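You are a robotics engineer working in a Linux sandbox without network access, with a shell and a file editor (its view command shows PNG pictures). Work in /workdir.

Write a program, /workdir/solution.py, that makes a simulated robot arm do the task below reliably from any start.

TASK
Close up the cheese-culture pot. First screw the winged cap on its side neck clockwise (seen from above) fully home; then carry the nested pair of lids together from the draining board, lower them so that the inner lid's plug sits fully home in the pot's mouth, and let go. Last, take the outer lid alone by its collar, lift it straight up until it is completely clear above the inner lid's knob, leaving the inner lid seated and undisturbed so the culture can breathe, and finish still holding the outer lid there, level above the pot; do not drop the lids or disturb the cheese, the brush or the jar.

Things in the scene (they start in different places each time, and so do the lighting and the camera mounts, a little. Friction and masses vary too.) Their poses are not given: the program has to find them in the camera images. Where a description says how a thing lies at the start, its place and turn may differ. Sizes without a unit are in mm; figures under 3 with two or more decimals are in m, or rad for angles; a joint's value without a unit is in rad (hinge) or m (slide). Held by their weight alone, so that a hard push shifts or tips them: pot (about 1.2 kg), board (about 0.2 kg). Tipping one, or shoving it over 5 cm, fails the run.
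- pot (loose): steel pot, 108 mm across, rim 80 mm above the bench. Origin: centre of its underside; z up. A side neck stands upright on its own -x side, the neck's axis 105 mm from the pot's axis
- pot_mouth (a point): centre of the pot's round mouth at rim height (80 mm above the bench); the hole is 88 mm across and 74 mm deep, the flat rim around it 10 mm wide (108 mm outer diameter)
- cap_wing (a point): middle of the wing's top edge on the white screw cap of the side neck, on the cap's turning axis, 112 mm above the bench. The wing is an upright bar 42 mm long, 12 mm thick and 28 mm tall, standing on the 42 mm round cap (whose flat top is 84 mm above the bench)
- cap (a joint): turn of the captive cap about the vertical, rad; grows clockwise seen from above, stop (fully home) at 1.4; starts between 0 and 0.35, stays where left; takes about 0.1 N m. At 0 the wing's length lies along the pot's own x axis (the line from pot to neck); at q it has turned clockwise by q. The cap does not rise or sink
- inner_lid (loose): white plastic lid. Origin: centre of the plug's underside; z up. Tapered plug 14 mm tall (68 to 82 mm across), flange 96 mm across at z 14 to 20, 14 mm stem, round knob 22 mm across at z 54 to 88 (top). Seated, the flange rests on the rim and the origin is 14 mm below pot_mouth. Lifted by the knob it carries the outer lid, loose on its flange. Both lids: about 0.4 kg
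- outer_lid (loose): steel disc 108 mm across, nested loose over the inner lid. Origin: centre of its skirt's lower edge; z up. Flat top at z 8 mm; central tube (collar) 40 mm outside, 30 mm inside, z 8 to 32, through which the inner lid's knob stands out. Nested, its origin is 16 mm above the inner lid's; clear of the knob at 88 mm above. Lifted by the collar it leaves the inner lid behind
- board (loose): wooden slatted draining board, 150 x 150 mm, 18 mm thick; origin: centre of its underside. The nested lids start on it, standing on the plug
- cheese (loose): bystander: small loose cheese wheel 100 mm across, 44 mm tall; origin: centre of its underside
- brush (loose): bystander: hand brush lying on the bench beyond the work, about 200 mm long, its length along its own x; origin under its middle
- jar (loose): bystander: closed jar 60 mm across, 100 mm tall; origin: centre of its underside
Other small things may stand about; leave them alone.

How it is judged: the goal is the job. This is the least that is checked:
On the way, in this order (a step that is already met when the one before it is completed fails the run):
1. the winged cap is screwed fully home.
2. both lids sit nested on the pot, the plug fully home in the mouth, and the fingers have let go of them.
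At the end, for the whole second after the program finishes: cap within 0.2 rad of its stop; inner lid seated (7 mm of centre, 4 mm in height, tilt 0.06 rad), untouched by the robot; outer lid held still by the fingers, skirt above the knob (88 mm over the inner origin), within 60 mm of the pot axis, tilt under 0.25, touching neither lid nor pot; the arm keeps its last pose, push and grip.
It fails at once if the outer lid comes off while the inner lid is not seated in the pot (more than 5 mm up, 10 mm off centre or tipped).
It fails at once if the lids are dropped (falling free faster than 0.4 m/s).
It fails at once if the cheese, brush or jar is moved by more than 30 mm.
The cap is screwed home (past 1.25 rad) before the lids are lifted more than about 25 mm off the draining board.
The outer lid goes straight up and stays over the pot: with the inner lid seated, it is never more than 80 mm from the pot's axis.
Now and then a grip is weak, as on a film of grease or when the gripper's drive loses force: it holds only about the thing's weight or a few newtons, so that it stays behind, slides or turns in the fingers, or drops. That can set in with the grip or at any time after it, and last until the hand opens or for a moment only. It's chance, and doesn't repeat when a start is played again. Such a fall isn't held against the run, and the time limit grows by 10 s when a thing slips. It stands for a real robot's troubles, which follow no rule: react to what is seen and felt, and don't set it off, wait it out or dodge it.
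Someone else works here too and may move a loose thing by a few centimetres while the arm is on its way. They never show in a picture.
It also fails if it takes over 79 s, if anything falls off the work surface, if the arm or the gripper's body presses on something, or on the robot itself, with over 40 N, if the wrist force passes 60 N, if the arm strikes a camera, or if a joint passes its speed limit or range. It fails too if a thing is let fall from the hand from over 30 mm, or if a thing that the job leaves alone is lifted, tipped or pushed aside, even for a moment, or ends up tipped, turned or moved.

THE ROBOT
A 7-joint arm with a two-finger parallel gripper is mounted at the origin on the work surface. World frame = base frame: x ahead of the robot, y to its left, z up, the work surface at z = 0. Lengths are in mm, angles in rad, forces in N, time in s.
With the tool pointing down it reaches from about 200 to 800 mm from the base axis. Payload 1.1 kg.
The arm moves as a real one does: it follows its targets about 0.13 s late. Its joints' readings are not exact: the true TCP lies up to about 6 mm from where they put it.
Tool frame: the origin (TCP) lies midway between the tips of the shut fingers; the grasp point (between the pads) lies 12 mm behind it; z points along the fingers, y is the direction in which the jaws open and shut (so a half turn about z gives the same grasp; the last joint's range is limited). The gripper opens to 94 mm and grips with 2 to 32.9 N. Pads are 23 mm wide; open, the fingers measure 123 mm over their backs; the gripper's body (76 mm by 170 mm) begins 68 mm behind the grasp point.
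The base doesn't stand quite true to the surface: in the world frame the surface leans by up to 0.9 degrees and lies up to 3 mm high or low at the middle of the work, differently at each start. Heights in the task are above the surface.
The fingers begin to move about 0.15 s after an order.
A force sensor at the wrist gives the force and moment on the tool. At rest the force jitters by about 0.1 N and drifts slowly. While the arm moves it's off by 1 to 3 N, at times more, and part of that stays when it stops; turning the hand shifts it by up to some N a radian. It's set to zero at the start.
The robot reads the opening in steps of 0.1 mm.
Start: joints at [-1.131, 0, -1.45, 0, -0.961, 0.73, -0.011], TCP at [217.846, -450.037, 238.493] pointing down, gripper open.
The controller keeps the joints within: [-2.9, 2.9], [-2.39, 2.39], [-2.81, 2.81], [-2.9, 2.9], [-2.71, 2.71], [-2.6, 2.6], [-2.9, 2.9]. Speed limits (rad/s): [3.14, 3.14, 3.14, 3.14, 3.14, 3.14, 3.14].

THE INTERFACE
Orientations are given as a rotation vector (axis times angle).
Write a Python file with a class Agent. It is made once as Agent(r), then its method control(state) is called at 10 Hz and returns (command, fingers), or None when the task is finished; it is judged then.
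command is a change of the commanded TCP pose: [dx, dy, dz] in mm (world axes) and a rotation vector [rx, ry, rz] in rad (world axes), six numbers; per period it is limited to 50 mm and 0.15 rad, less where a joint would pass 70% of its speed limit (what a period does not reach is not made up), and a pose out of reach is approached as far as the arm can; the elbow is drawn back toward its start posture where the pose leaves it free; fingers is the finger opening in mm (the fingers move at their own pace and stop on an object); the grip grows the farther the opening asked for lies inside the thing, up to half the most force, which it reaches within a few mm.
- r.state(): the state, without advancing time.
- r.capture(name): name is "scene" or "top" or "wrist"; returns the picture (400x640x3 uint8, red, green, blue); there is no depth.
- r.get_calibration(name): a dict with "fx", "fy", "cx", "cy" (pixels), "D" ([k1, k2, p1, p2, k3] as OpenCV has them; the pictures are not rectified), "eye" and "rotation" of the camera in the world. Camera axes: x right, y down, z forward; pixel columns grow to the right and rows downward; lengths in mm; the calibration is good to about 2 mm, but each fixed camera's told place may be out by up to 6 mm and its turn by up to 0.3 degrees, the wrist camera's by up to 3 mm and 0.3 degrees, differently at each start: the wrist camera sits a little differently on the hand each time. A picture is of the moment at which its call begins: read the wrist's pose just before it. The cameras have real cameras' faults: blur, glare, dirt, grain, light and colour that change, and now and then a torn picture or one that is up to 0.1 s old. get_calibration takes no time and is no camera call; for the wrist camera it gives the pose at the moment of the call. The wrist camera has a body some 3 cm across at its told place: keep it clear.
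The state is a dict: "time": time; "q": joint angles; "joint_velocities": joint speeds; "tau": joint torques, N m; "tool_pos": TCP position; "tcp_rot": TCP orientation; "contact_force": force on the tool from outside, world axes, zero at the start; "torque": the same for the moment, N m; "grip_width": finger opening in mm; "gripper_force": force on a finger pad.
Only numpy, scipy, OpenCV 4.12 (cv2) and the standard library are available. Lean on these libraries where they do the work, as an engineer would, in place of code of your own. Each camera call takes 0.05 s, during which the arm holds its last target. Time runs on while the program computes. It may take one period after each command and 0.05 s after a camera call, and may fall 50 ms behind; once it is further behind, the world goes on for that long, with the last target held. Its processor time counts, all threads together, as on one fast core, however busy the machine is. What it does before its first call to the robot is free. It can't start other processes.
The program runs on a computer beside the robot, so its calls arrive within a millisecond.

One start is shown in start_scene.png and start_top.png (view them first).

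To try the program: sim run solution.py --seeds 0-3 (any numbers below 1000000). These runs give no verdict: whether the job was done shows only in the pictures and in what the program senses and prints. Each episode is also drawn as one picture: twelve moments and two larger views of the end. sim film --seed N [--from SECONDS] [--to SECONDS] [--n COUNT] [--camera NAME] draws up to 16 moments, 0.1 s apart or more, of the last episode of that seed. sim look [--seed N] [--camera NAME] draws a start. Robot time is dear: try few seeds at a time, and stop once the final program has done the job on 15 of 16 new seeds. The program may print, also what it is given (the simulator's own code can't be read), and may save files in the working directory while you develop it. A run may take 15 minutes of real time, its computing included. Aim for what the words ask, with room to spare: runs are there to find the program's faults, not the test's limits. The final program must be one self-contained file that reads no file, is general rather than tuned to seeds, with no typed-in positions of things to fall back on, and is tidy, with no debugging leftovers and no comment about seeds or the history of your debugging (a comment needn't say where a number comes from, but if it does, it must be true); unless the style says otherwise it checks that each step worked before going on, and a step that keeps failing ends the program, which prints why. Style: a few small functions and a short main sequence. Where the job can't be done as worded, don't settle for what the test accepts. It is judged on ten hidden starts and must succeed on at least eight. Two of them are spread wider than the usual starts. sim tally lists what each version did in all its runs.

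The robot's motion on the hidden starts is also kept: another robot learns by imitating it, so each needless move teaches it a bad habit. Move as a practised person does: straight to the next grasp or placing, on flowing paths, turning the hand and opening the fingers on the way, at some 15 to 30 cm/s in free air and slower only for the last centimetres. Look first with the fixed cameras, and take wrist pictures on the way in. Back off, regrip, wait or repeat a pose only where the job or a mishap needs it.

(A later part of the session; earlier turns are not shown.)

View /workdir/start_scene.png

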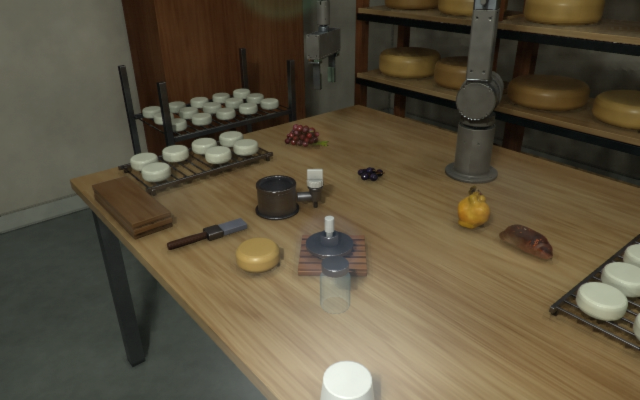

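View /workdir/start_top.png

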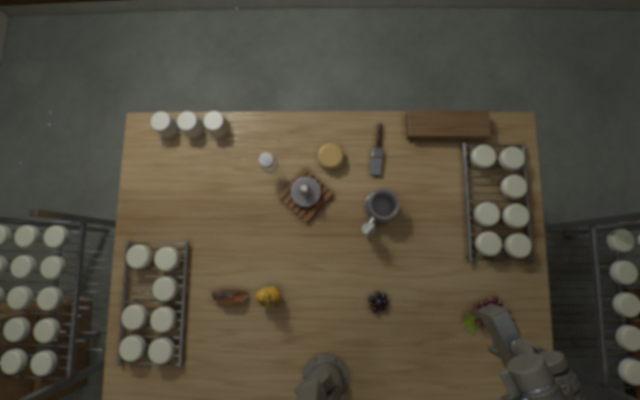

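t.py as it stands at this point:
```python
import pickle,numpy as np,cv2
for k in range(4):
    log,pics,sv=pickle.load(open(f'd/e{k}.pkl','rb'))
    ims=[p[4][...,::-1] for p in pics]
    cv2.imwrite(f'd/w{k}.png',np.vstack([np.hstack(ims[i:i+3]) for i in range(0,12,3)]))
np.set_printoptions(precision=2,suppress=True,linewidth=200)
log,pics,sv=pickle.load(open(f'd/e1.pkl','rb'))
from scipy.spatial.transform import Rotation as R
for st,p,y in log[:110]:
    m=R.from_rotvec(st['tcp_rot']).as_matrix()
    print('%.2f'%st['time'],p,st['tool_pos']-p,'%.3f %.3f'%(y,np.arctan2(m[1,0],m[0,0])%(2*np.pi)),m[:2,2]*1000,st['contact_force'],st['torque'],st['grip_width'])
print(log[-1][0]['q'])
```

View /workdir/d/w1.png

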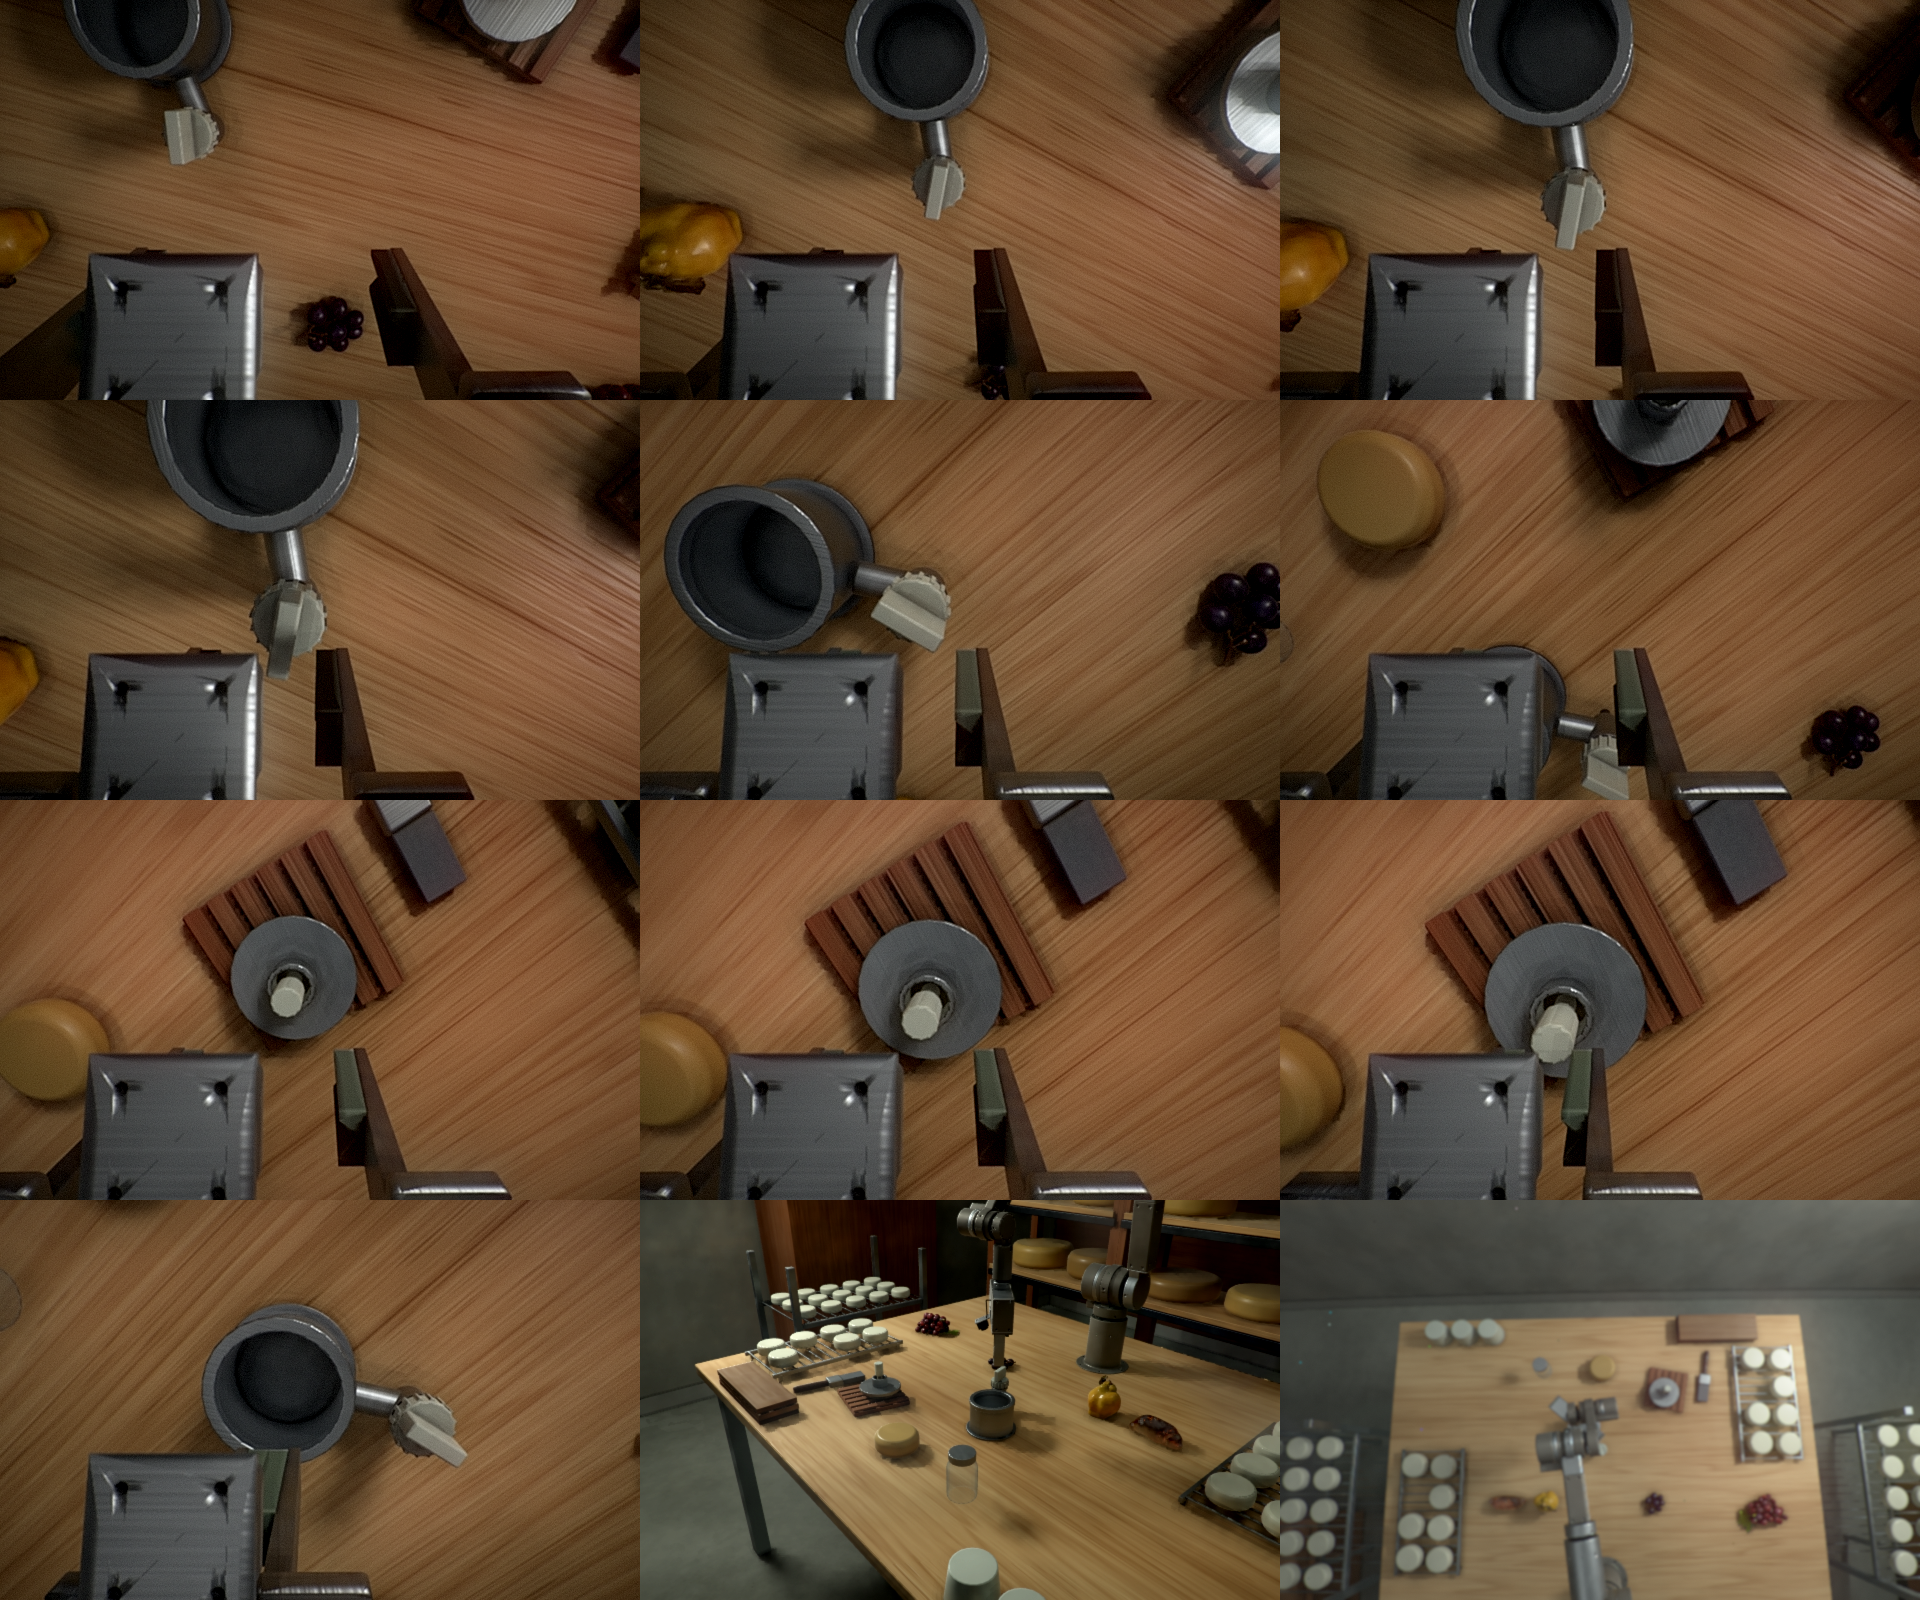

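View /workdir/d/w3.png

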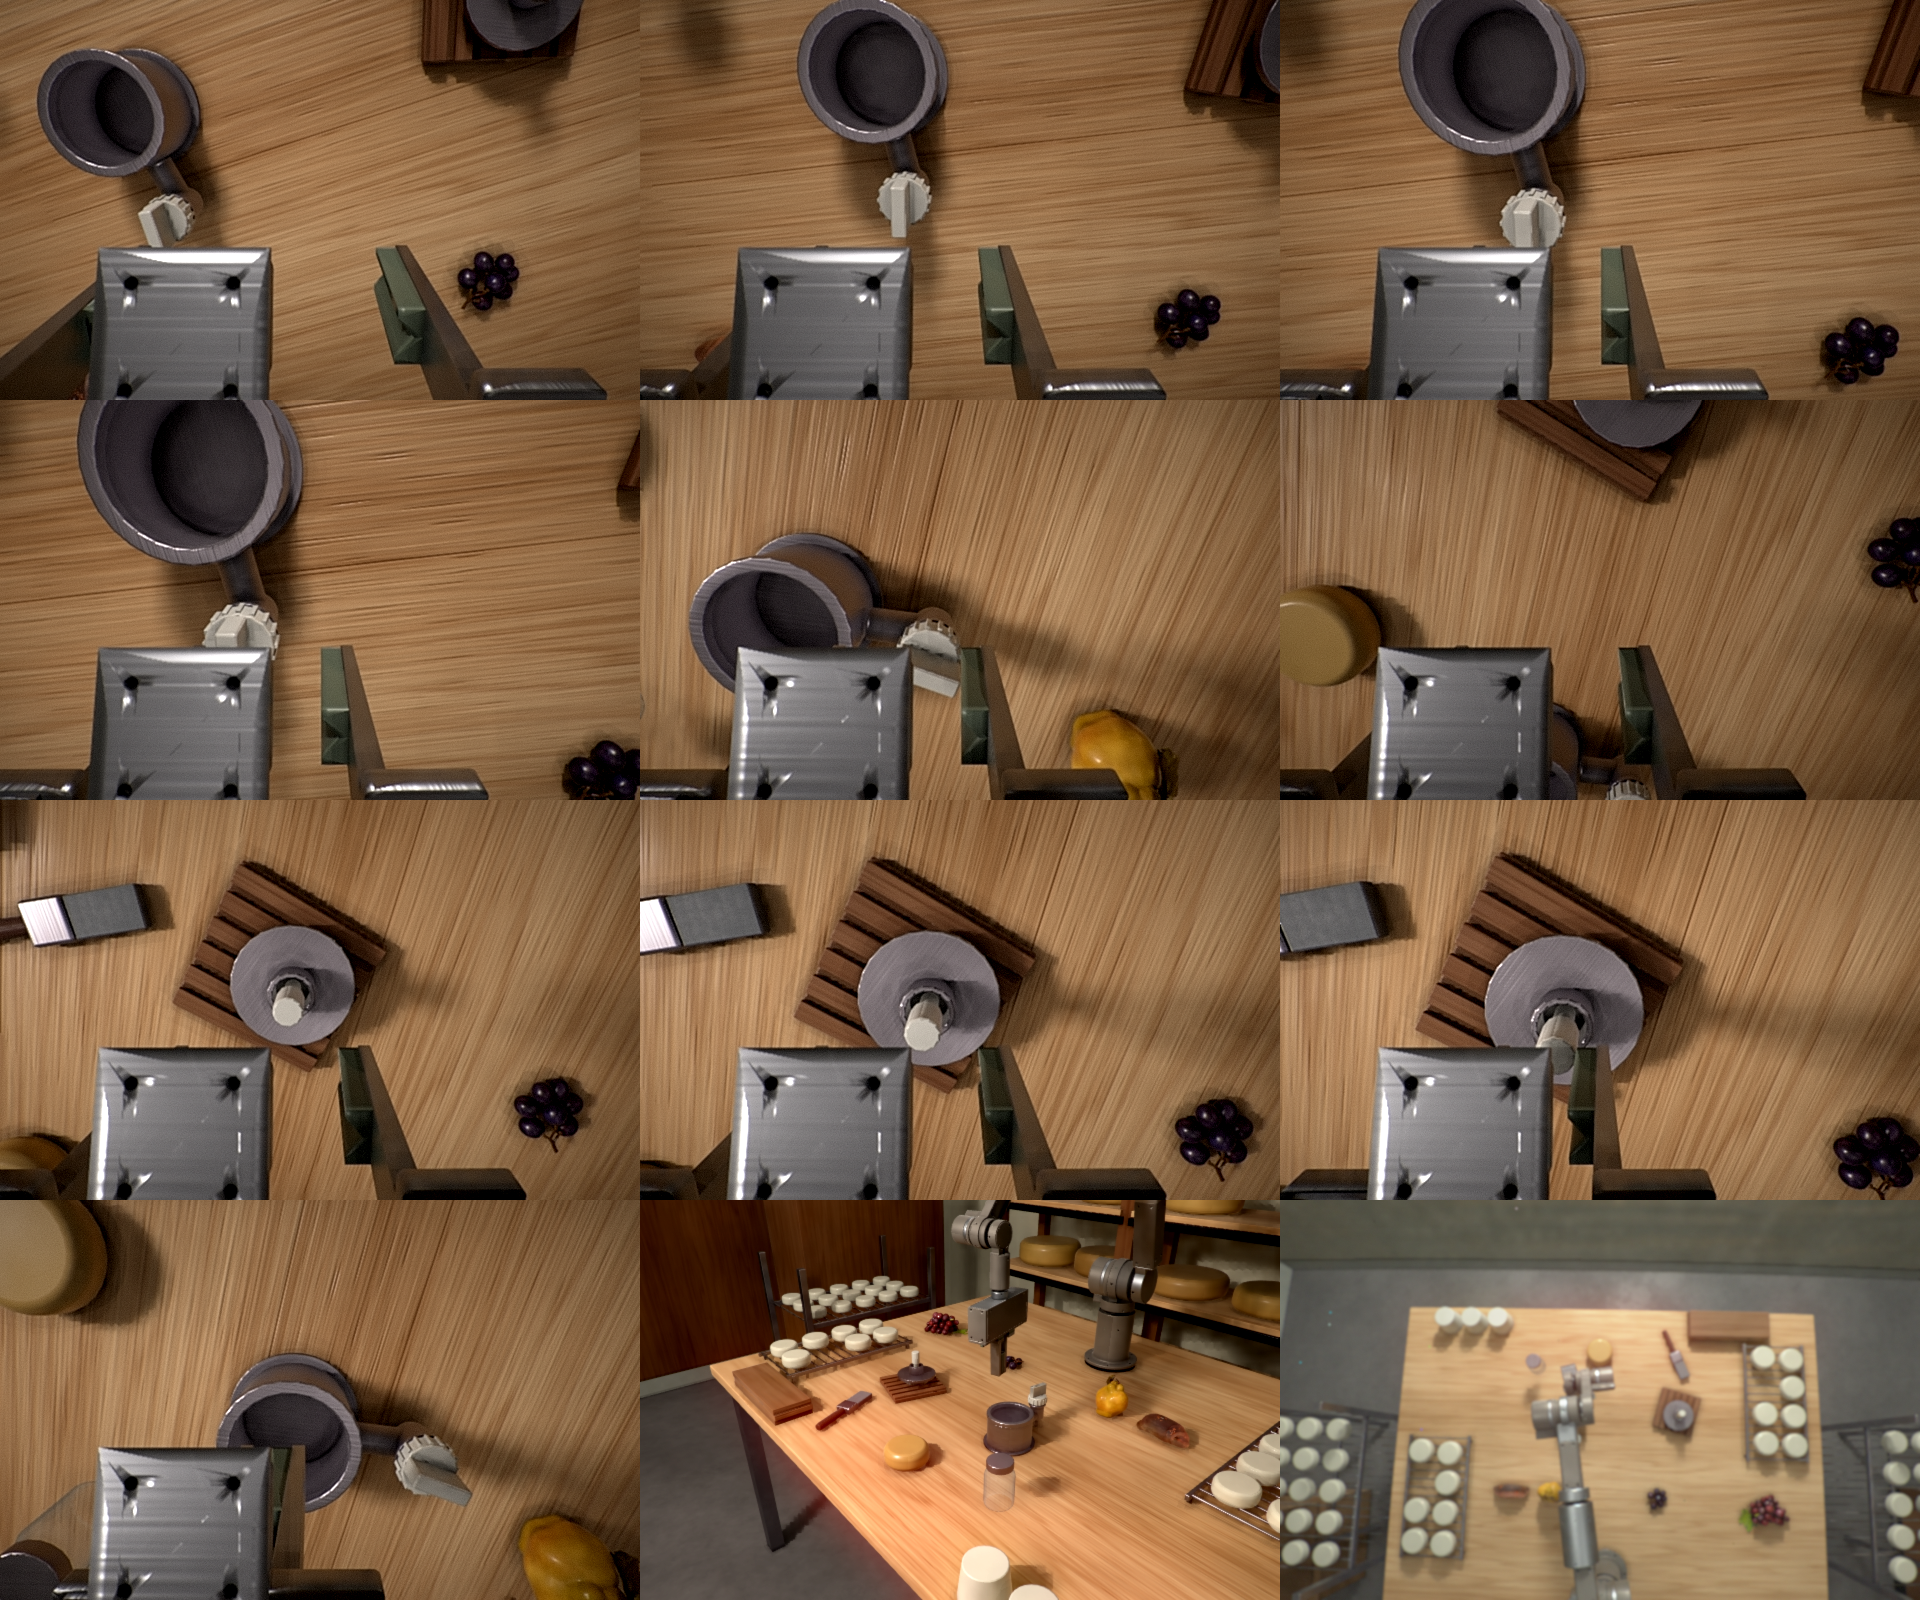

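```bash
cd /workdir; cat > t.py <<'E'
import pickle,numpy as np,cv2
def crop(k,i,x,y,w=160,s=4):
    im=pickle.load(open(f'd/e{k}.pkl','rb'))[1][i][4][...,::-1]
    im=(255*(im/255.)**.7).astype(np.uint8)
    return cv2.resize(im[y-w//2:y+w//2,x-w//2:x+w//2],(640,640),interpolation=cv2.INTER_CUBIC)
cv2.imwrite('d/o.png',np.vstack([np.hstack([crop(1,3,290,220),crop(1,4,270,210),crop(1,8,285,205,200)]),np.hstack([crop(3,7,290,200),crop(3,4,140,210,240),crop(3,0,400,300)])]))
E
python3 t.py
```

View /workdir/d/o.png

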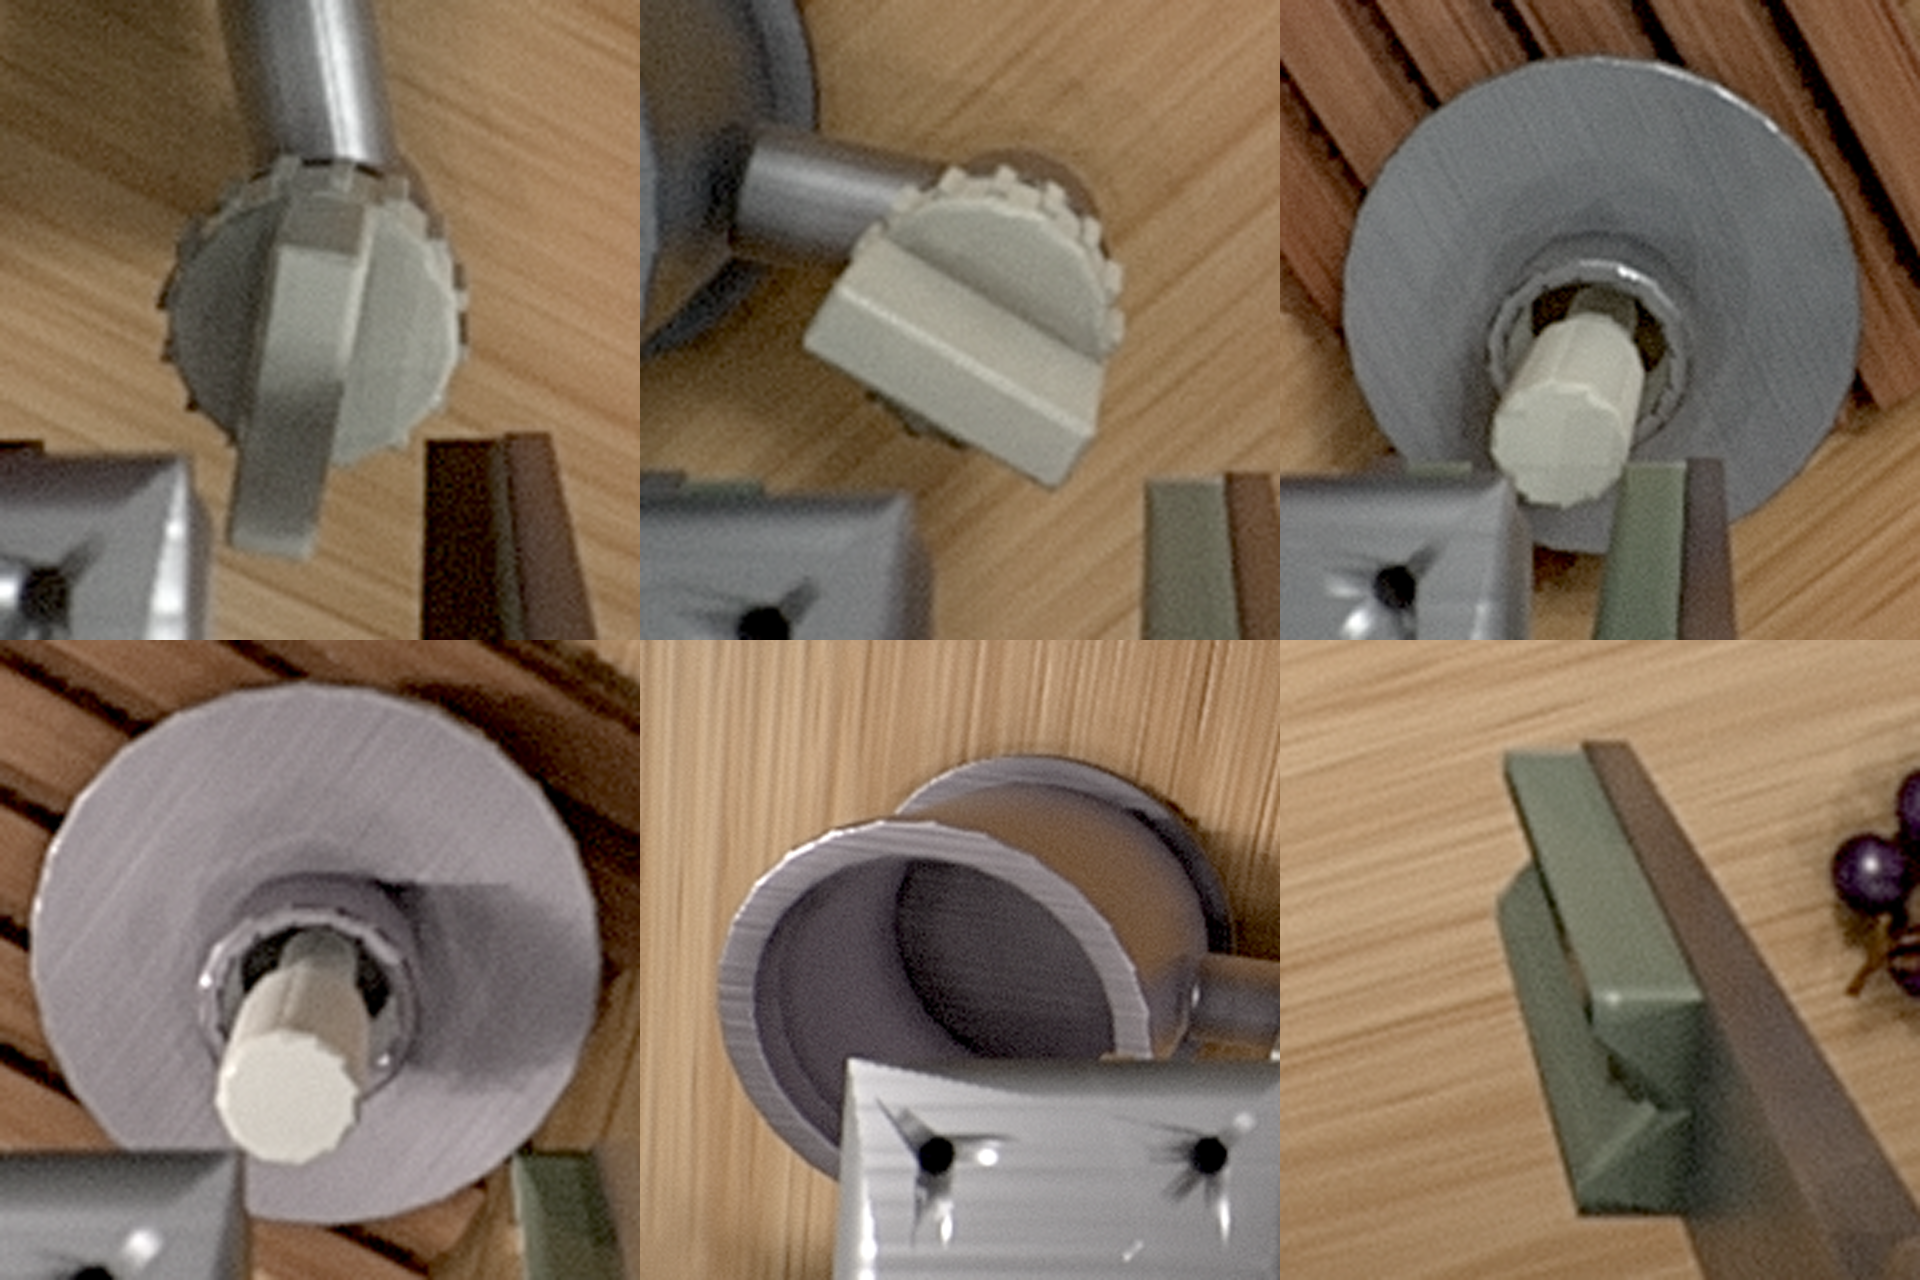

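```bash
cd /workdir; cat > vis2.py <<'E'
import cv2
import numpy as np
from scipy.optimize import least_squares
from scipy.spatial.transform import Rotation

# Sizes, mm. Heights are over the thing's own origin; both lids count from the plug's underside.
RIM_Z, RIM_R, MOUTH_R, NECK = 80., 54., 44., 105.
CAP_Z, CAP_R, WING_Z, WING_LENGTH, WING_THICK = 84., 21., 112., 42., 12.
PLUG, DISC_Z, DISC_R, COLLAR_Z, KNOB_Z, KNOB_R = 14., 24., 54., 48., 88., 11.
BOARD = 18.
CAP_STOP = 1.4
UP = np.array([0., 0., 1.])

# What lies inside an edge, as weights on (brightness, blueness): steel and plastic are bluer than wood.
BLUER, DARKER, BRIGHTER, EITHER = (0., 1.), (-.6, 0.), (.6, 0.), (0., 0.)


def heading(angle):
    return np.stack([np.cos(angle), np.sin(angle), np.zeros_like(angle)], -1)


def wrap(angle):
    return (angle + np.pi) % (2 * np.pi) - np.pi


class View:
    """One picture as log brightness and blueness, with its camera and a mask of what is in view."""

    def __init__(self, image, calibration):
        self.cal = calibration
        self.eye = np.array(calibration["eye"], float)
        self.rot = Rotation.from_rotvec(calibration["rotation"]).as_matrix()
        smooth = cv2.GaussianBlur(image.astype(np.float32), (0, 0), .9)
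        mix = np.float32([[1 / 3, 1 / 3, 1 / 3], [-1, 0, 1]])
        self.tones = cv2.transform(cv2.log(smooth + 8), mix)
        self.clear = np.zeros(image.shape[:2], np.uint8)
        self.clear[3:-3, 3:-3] = 1

    def project(self, points):
        c, p = self.cal, (points - self.eye) @ self.rot
        xy = p[..., :2] / np.maximum(p[..., 2:], 1.)
        r2 = np.minimum((xy * xy).sum(-1, keepdims=True), 2.)
        return xy * (1 + r2 * (c["D"][0] + r2 * c["D"][1])) * [c["fx"], c["fy"]] + [c["cx"], c["cy"]]

    def sample(self, pixels):
        """Tones at a 2-D array of pixels, and whether each is in view."""
        pixels = pixels.astype(np.float32)
        return (cv2.remap(self.tones, pixels, None, cv2.INTER_LINEAR, borderMode=cv2.BORDER_REPLICATE),
                cv2.remap(self.clear, pixels, None, cv2.INTER_NEAREST) > 0)

    def hide(self, points, margin):
        hull = cv2.convexHull(self.project(points).astype(np.int32))
        cv2.fillConvexPoly(self.clear, hull, 0)
        cv2.polylines(self.clear, [hull], True, 0, 2 * margin)


def circle(centre, radius, inside, n):
    """Edge samples, one row each: point, counter-clockwise tangent, what lies inside."""
    a = np.arange(n) * 2 * np.pi / n
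    return np.c_[centre + radius * heading(a), heading(a + np.pi / 2), np.tile(inside, (n, 1))]


def segment(start, end, inside, n):
    along = np.subtract(end, start)
    return np.c_[start + np.linspace(.1, .9, n)[:, None] * along,
                 np.tile(np.r_[along / np.linalg.norm(along), inside], (n, 1))]


def edge_profiles(view, edges, offsets):
    """Each sample's pixel and outward normal, and the edge's strength at offsets along that normal."""
    pixels = view.project(edges[:, :3])
    tangent = view.project(edges[:, :3] + edges[:, 3:6]) - pixels
    normal = tangent[:, ::-1] * [-1, 1] / (np.linalg.norm(tangent, axis=1, keepdims=True) + 1e-9)
    line = pixels[:, None] + offsets[:, None] * normal[:, None]
    (inner, seen_in), (outer, seen_out) = view.sample(line - normal[:, None]), view.sample(line + normal[:, None])
    step, inside = inner - outer, edges[:, None, 6:]
    strength = np.where(inside.any(-1), (step * inside).sum(-1), np.hypot(step[..., 0], step[..., 1]))
    return pixels, normal, strength, (seen_in & seen_out).all(1)


def fit_edges(view, model, guess, spread, reaches=(7, 4, 2.5)):
    """Fit model(parameters) to the picture's edges. Returns the parameters, and the shares of the
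    samples that are in view and that lie on an edge. spread says how far each parameter may stray."""
    guess = x = np.array(guess, float)
    for reach in reaches:
        offsets = np.arange(-reach, reach + .1, .5)
        pixels, normal, strength, seen = edge_profiles(view, model(x), offsets)
        best = (strength * (1 - .4 * (offsets / reach) ** 2)).argmax(1)
        found = seen & (strength.max(1) > .04) & (best > 0) & (best < len(offsets) - 1)
        if found.sum() < 8:
            return x, seen.mean(), 0.
        target, normal = (pixels + offsets[best, None] * normal)[found], normal[found]

        def misfit(p):
            return np.r_[((view.project(model(p)[found, :3]) - target) * normal).sum(1), (p - guess) / spread]

        base = misfit(x)
        slope = np.stack([(misfit(x + d) - base) / d.sum() for d in np.diag(np.multiply(spread, .01))], 1)
        step = least_squares(lambda d: base + slope @ d, 0 * x, lambda d: slope.copy(), loss="cauchy",
                             f_scale=reach / 4, x_scale="jac", max_nfev=10).x
        x = x + step
    return x, seen.mean(), (np.abs(base + slope @ step)[:len(target)] < 1.2).sum() / len(seen)


def circle_votes(view, centre, span, step, circles):
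    """Grid of level shifts of centre, and how well the circles (height, radius, inside) match at each."""
    n, pad = int(span / step), int(max(c[1] for c in circles) / step) + 3
    axis = np.arange(-n - pad, n + pad + 1) * step
    grid = np.stack(np.meshgrid(axis, axis, [0.]), -1)[:, :, 0] + centre
    kx, ky = np.meshgrid(*[np.arange(-pad, pad + 1) * step] * 2)
    kr = np.hypot(kx, ky) + 1e-6
    planes = {z: view.sample(view.project(grid + z * UP)) for z in {c[0] for c in circles}}
    votes = 0
    for z, radius, inside in circles:
        tones, seen = planes[z]
        tone = cv2.GaussianBlur(tones @ np.float32(inside), (0, 0), .8)
        gx, gy = cv2.Sobel(tone, -1, 1, 0), cv2.Sobel(tone, -1, 0, 1)
        gain = cv2.erode(seen.astype(np.float32), np.ones((3, 3))) / np.sqrt(gx * gx + gy * gy + .3 ** 2)
        ring = np.exp(-.5 * ((kr - radius) / step) ** 2)
        ring /= -ring.sum() * kr
        votes = votes + cv2.filter2D(gx * gain, -1, ring * kx) + cv2.filter2D(gy * gain, -1, ring * ky)
    return grid[pad:-pad, pad:-pad].reshape(-1, 3), votes[pad:-pad, pad:-pad].ravel() / len(circles)


POT_CIRCLES = [(RIM_Z, RIM_R, BLUER), (RIM_Z, MOUTH_R, DARKER)]
LID_CIRCLES = [(DISC_Z, DISC_R, BLUER), (KNOB_Z, KNOB_R, BRIGHTER)]


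def round_edges(origin, circles):
    return np.vstack([circle(origin + z * UP, r, inside, int(r) + 12) for z, r, inside in circles])


def find_round(view, circles, guess, span=60., height_spread=3.):
    """Origin of the pot or the lids near guess, with the shares of edge in view and matched."""
    places, votes = circle_votes(view, guess, span, 2., circles)
    shape = round_edges(np.zeros(3), circles)
    return fit_edges(view, lambda p: shape + np.r_[p, np.zeros(5)], places[votes.argmax()], [20, 20, height_spread])


def cap_edges(pot, yaw, wing, neck=NECK):
    centre = pot - neck * heading(yaw)
    a, b = WING_LENGTH / 2 * heading(wing), WING_THICK / 2 * heading(wing + np.pi / 2)
    corners = centre + WING_Z * UP + [a + b, b - a, -a - b, a - b, a + b]
    return np.vstack([segment(corners[i], corners[i + 1], EITHER, (12, 4)[i % 2]) for i in range(4)]
                     + [circle(centre + CAP_Z * UP, CAP_R, EITHER, 16)])


def neck_yaw(view, pot, yaws):
    """The one of the yaws at which the white cap stands out most."""
    spots = np.vstack([r * heading(np.arange(16) * np.pi / 8) for r in (6, 12, 17, 30, 36)])
    tones, seen = view.sample(view.project((pot + (CAP_Z + 6) * UP - NECK * heading(yaws))[:, None] + spots))
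    white = np.where(seen, tones @ np.float32([.5, 1]), np.nan)
    white = np.nan_to_num(white - np.nanmedian(white)) if seen.any() else seen * 0.
    contrast = white[:, :48].mean(1) - white[:, 48:].mean(1)
    return yaws[contrast.argmax()], contrast.max()


def find_cap(view, pot, yaw):
    """The pot's yaw, the cap's turn, its axis, and the shares of edge in view and matched."""
    yaw, _ = neck_yaw(view, pot, yaw + np.arange(-.5, .5, .015))
    shape = cap_edges(np.zeros(3), 0., 0., 0.)
    yaws, turns = [a.ravel() for a in np.meshgrid(yaw + np.arange(-.06, .061, .01), np.arange(-.15, 1.6, .07))]
    spin = Rotation.from_euler("z", (yaws - turns)[:, None]).as_matrix().transpose(0, 2, 1)
    edges = np.tile(shape, (len(yaws), 1, 1))
    edges[..., :3] = shape[:, :3] @ spin + (pot - NECK * heading(yaws))[:, None]
    edges[..., 3:6] = shape[:, 3:6] @ spin
    _, _, strength, seen = edge_profiles(view, edges.reshape(-1, 8), np.array([-1., 0., 1.]))
    best = (np.tanh(strength.max(1) / .15) * seen).reshape(len(yaws), -1).sum(1).argmax()
    (yaw, wing, neck), seen, matched = fit_edges(view, lambda p: cap_edges(pot, *p),
                                                 [yaws[best], yaws[best] - turns[best], NECK], [.05, .3, 1.], (3, 2))
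    return yaw, yaw - wing, pot - neck * heading(yaw), seen, matched
E
cat > t.py <<'E'
import pickle,time
from vis2 import *
np.set_printoptions(precision=2,suppress=True,linewidth=200)
def draw(im,v,e,col):
    for p in v.project(e[:,:3]): cv2.circle(im,(int(p[0]*2+.5),int(p[1]*2+.5)),1,col,-1)
for k in range(4):
    log,pics,sv=pickle.load(open(f'd/e{k}.pkl','rb')); ims=[]
    pot=np.r_[sv[0][0][0],0];lid=np.r_[sv[0][1][0],18]
    print('run',k,pot,lid,sv[1])
    for i,(tag,cam,st,c,img) in enumerate(pics[:10]):
        t=time.process_time()
        v=View(img,c); v.clear[226:,:285]=0; v.clear[236:,:]=0
        im=cv2.resize(img[...,::-1],None,fx=2,fy=2)
        if i in(0,1,2,3,4,9):
            p,s,m=find_round(v,POT_CIRCLES,pot,height_spread=10); r=find_cap(v,p,sv[1])
            print(i,'%.1f'%st['time'],p,'%.2f %.2f'%(s,m),'yaw %.3f q %.3f'%r[:2],r[2],'%.2f %.2f'%r[3:],'t %.3f'%(time.process_time()-t))
            draw(im,v,round_edges(p,POT_CIRCLES),(0,255,0)); draw(im,v,cap_edges(p,r[0],r[0]-r[1],np.linalg.norm(r[2]-p)),(0,0,255))
        elif i>5:
            p,s,m=find_round(v,LID_CIRCLES,lid,height_spread=10);print(i,'lid',p,'%.2f %.2f'%(s,m),'t %.3f'%(time.process_time()-t))
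            draw(im,v,round_edges(p,LID_CIRCLES),(0,255,0))
        else: continue
        ims.append(im[:600,200:900])
    cv2.imwrite(f'd/w{k}.png',np.vstack([np.hstack(ims[i:i+3]) for i in range(0,9,3)]))
E
OMP_NUM_THREADS=1 python3 t.py
```

View /workdir/d/w2.png

```text
run 0 [ 554. -180.    0.] [ 554. -184.   18.] -0.6981317007977319
0 2.7 [ 552.32 -184.83    3.98] 0.98 0.91 yaw -0.353 q -0.150 [ 453.8  -148.51    3.98] 0.00 0.00 t 0.032
1 4.0 [ 553.4  -185.22    5.11] 0.74 0.61 yaw -0.661 q 0.250 [ 470.45 -120.72    5.11] 1.00 0.62 t 0.033
2 4.9 [ 553.1  -184.91    5.55] 0.65 0.46 yaw -0.657 q 0.219 [ 470.68 -121.28    5.55] 0.67 0.40 t 0.033
3 5.8 [ 553.13 -185.04    5.5 ] 0.60 0.43 yaw -0.527 q 0.376 [ 463.46 -132.89    5.5 ] 0.50 0.33 t 0.034
4 8.0 [ 554.36 -183.6     5.97] 0.69 0.55 yaw -0.535 q 0.364 [ 464.47 -130.37    5.97] 0.98 0.73 t 0.034
6 lid [ 547.83 -190.49   15.24] 0.89 0.36 t 0.021
7 lid [ 547.89 -190.45   13.79] 0.70 0.31 t 0.019
8 lid [ 540.27 -206.17   19.3 ] 0.78 0.10 t 0.020
9 13.2 [ 553.99 -184.34    3.87] 0.61 0.55 yaw -0.570 q 0.375 [ 464.71 -127.16    3.87] 0.58 0.42 t 0.032
run 1 [530.  72.   0.] [ 658. -224.   18.] 0.6632251157578453
0 3.2 [538.2   69.41   2.02] 0.52 0.50 yaw 0.639 q 0.324 [454.67   7.4    2.02] 1.00 0.81 t 0.029
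1 4.5 [539.4   69.48   3.2 ] 0.71 0.62 yaw 0.642 q 0.337 [455.51   6.75   3.2 ] 1.00 0.96 t 0.029
2 5.4 [539.35  69.77   2.87] 0.63 0.52 yaw 0.643 q 0.345 [455.33   6.83   2.87] 0.75 0.71 t 0.030
3 6.3 [539.49  69.75   3.33] 0.57 0.41 yaw 0.639 q 0.311 [455.31   7.18   3.33] 0.42 0.33 t 0.031
4 8.4 [541.5   71.76   1.29] 0.74 0.57 yaw 0.728 q 0.479 [463.02   1.82   1.29] 0.81 0.56 t 0.030
6 lid [ 664.32 -229.28   22.15] 0.85 0.80 t 0.017
7 lid [ 664.13 -229.04   21.2 ] 0.66 0.64 t 0.019
8 lid [ 663.89 -229.     20.85] 0.47 0.45 t 0.018
9 16.1 [541.71  70.62   1.94] 0.67 0.49 yaw 0.799 q 0.506 [468.22  -4.87   1.94] 0.81 0.54 t 0.031
run 2 [ 646. -208.    0.] [566. 208.  18.] -0.593411945678072
0 3.0 [ 646.32 -213.87   -2.71] 1.00 0.97 yaw -1.153 q -0.150 [ 603.76 -117.89   -2.71] 0.00 0.00 t 0.025
1 4.2 [ 647.14 -214.7    -0.98] 0.74 0.54 yaw -0.558 q 0.090 [ 558.01 -159.03   -0.98] 1.00 0.81 t 0.028
2 5.2 [ 663.91 -222.8    -2.13] 0.52 0.38 yaw -0.561 q 0.053 [ 574.68 -166.76   -2.13] 1.00 0.71 t 0.028
3 6.2 [ 664.11 -222.39   -3.15] 0.48 0.34 yaw -0.562 q 0.035 [ 574.35 -165.8    -3.15] 0.79 0.54 t 0.028
4 8.3 [ 664.86 -221.14    1.57] 0.67 0.56 yaw -0.473 q -0.020 [ 570.94 -173.13    1.57] 0.94 0.56 t 0.027
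6 lid [559.91 209.28  23.7 ] 0.81 0.72 t 0.017
7 lid [560.   209.54  24.18] 0.58 0.55 t 0.016
8 lid [526.   174.59   9.66] 1.00 0.15 t 0.016
9 16.8 [ 665.19 -221.29   -1.05] 0.65 0.51 yaw -0.446 q 0.028 [ 569.87 -175.65   -1.05] 0.75 0.44 t 0.028
run 3 [578.  96.   0.] [ 562. -256.   18.] 0.06981317007977328
0 3.6 [569.93 129.58  -2.51] 1.00 0.86 yaw 0.244 q 0.651 [468.29 104.27  -2.51] 0.54 0.35 t 0.029
1 4.9 [570.81 128.55  -0.01] 0.91 0.65 yaw 0.129 q 0.245 [466.52 115.06  -0.01] 0.77 0.54 t 0.030
2 5.8 [570.7  128.75   0.19] 0.77 0.55 yaw 0.228 q 0.549 [468.88 105.11   0.19] 0.44 0.27 t 0.030
3 6.8 [570.75 129.03   0.21] 0.70 0.48 yaw 0.275 q 0.410 [469.69 100.53   0.21] 0.12 0.00 t 0.026
4 8.9 [569.81 128.44   2.44] 0.44 0.42 yaw 0.292 q 1.423 [469.44  98.25   2.44] 0.27 0.21 t 0.029
6 lid [ 563.97 -256.22   20.71] 0.79 0.66 t 0.018
7 lid [ 563.85 -255.89   20.97] 0.57 0.55 t 0.017
8 lid [ 544.27 -302.82   15.9 ] 0.98 0.20 t 0.017
9 17.1 [569.99 128.74  -1.2 ] 0.38 0.33 yaw 0.359 q 1.540 [472.57  92.23  -1.2 ] 0.23 0.15 t 0.029
```

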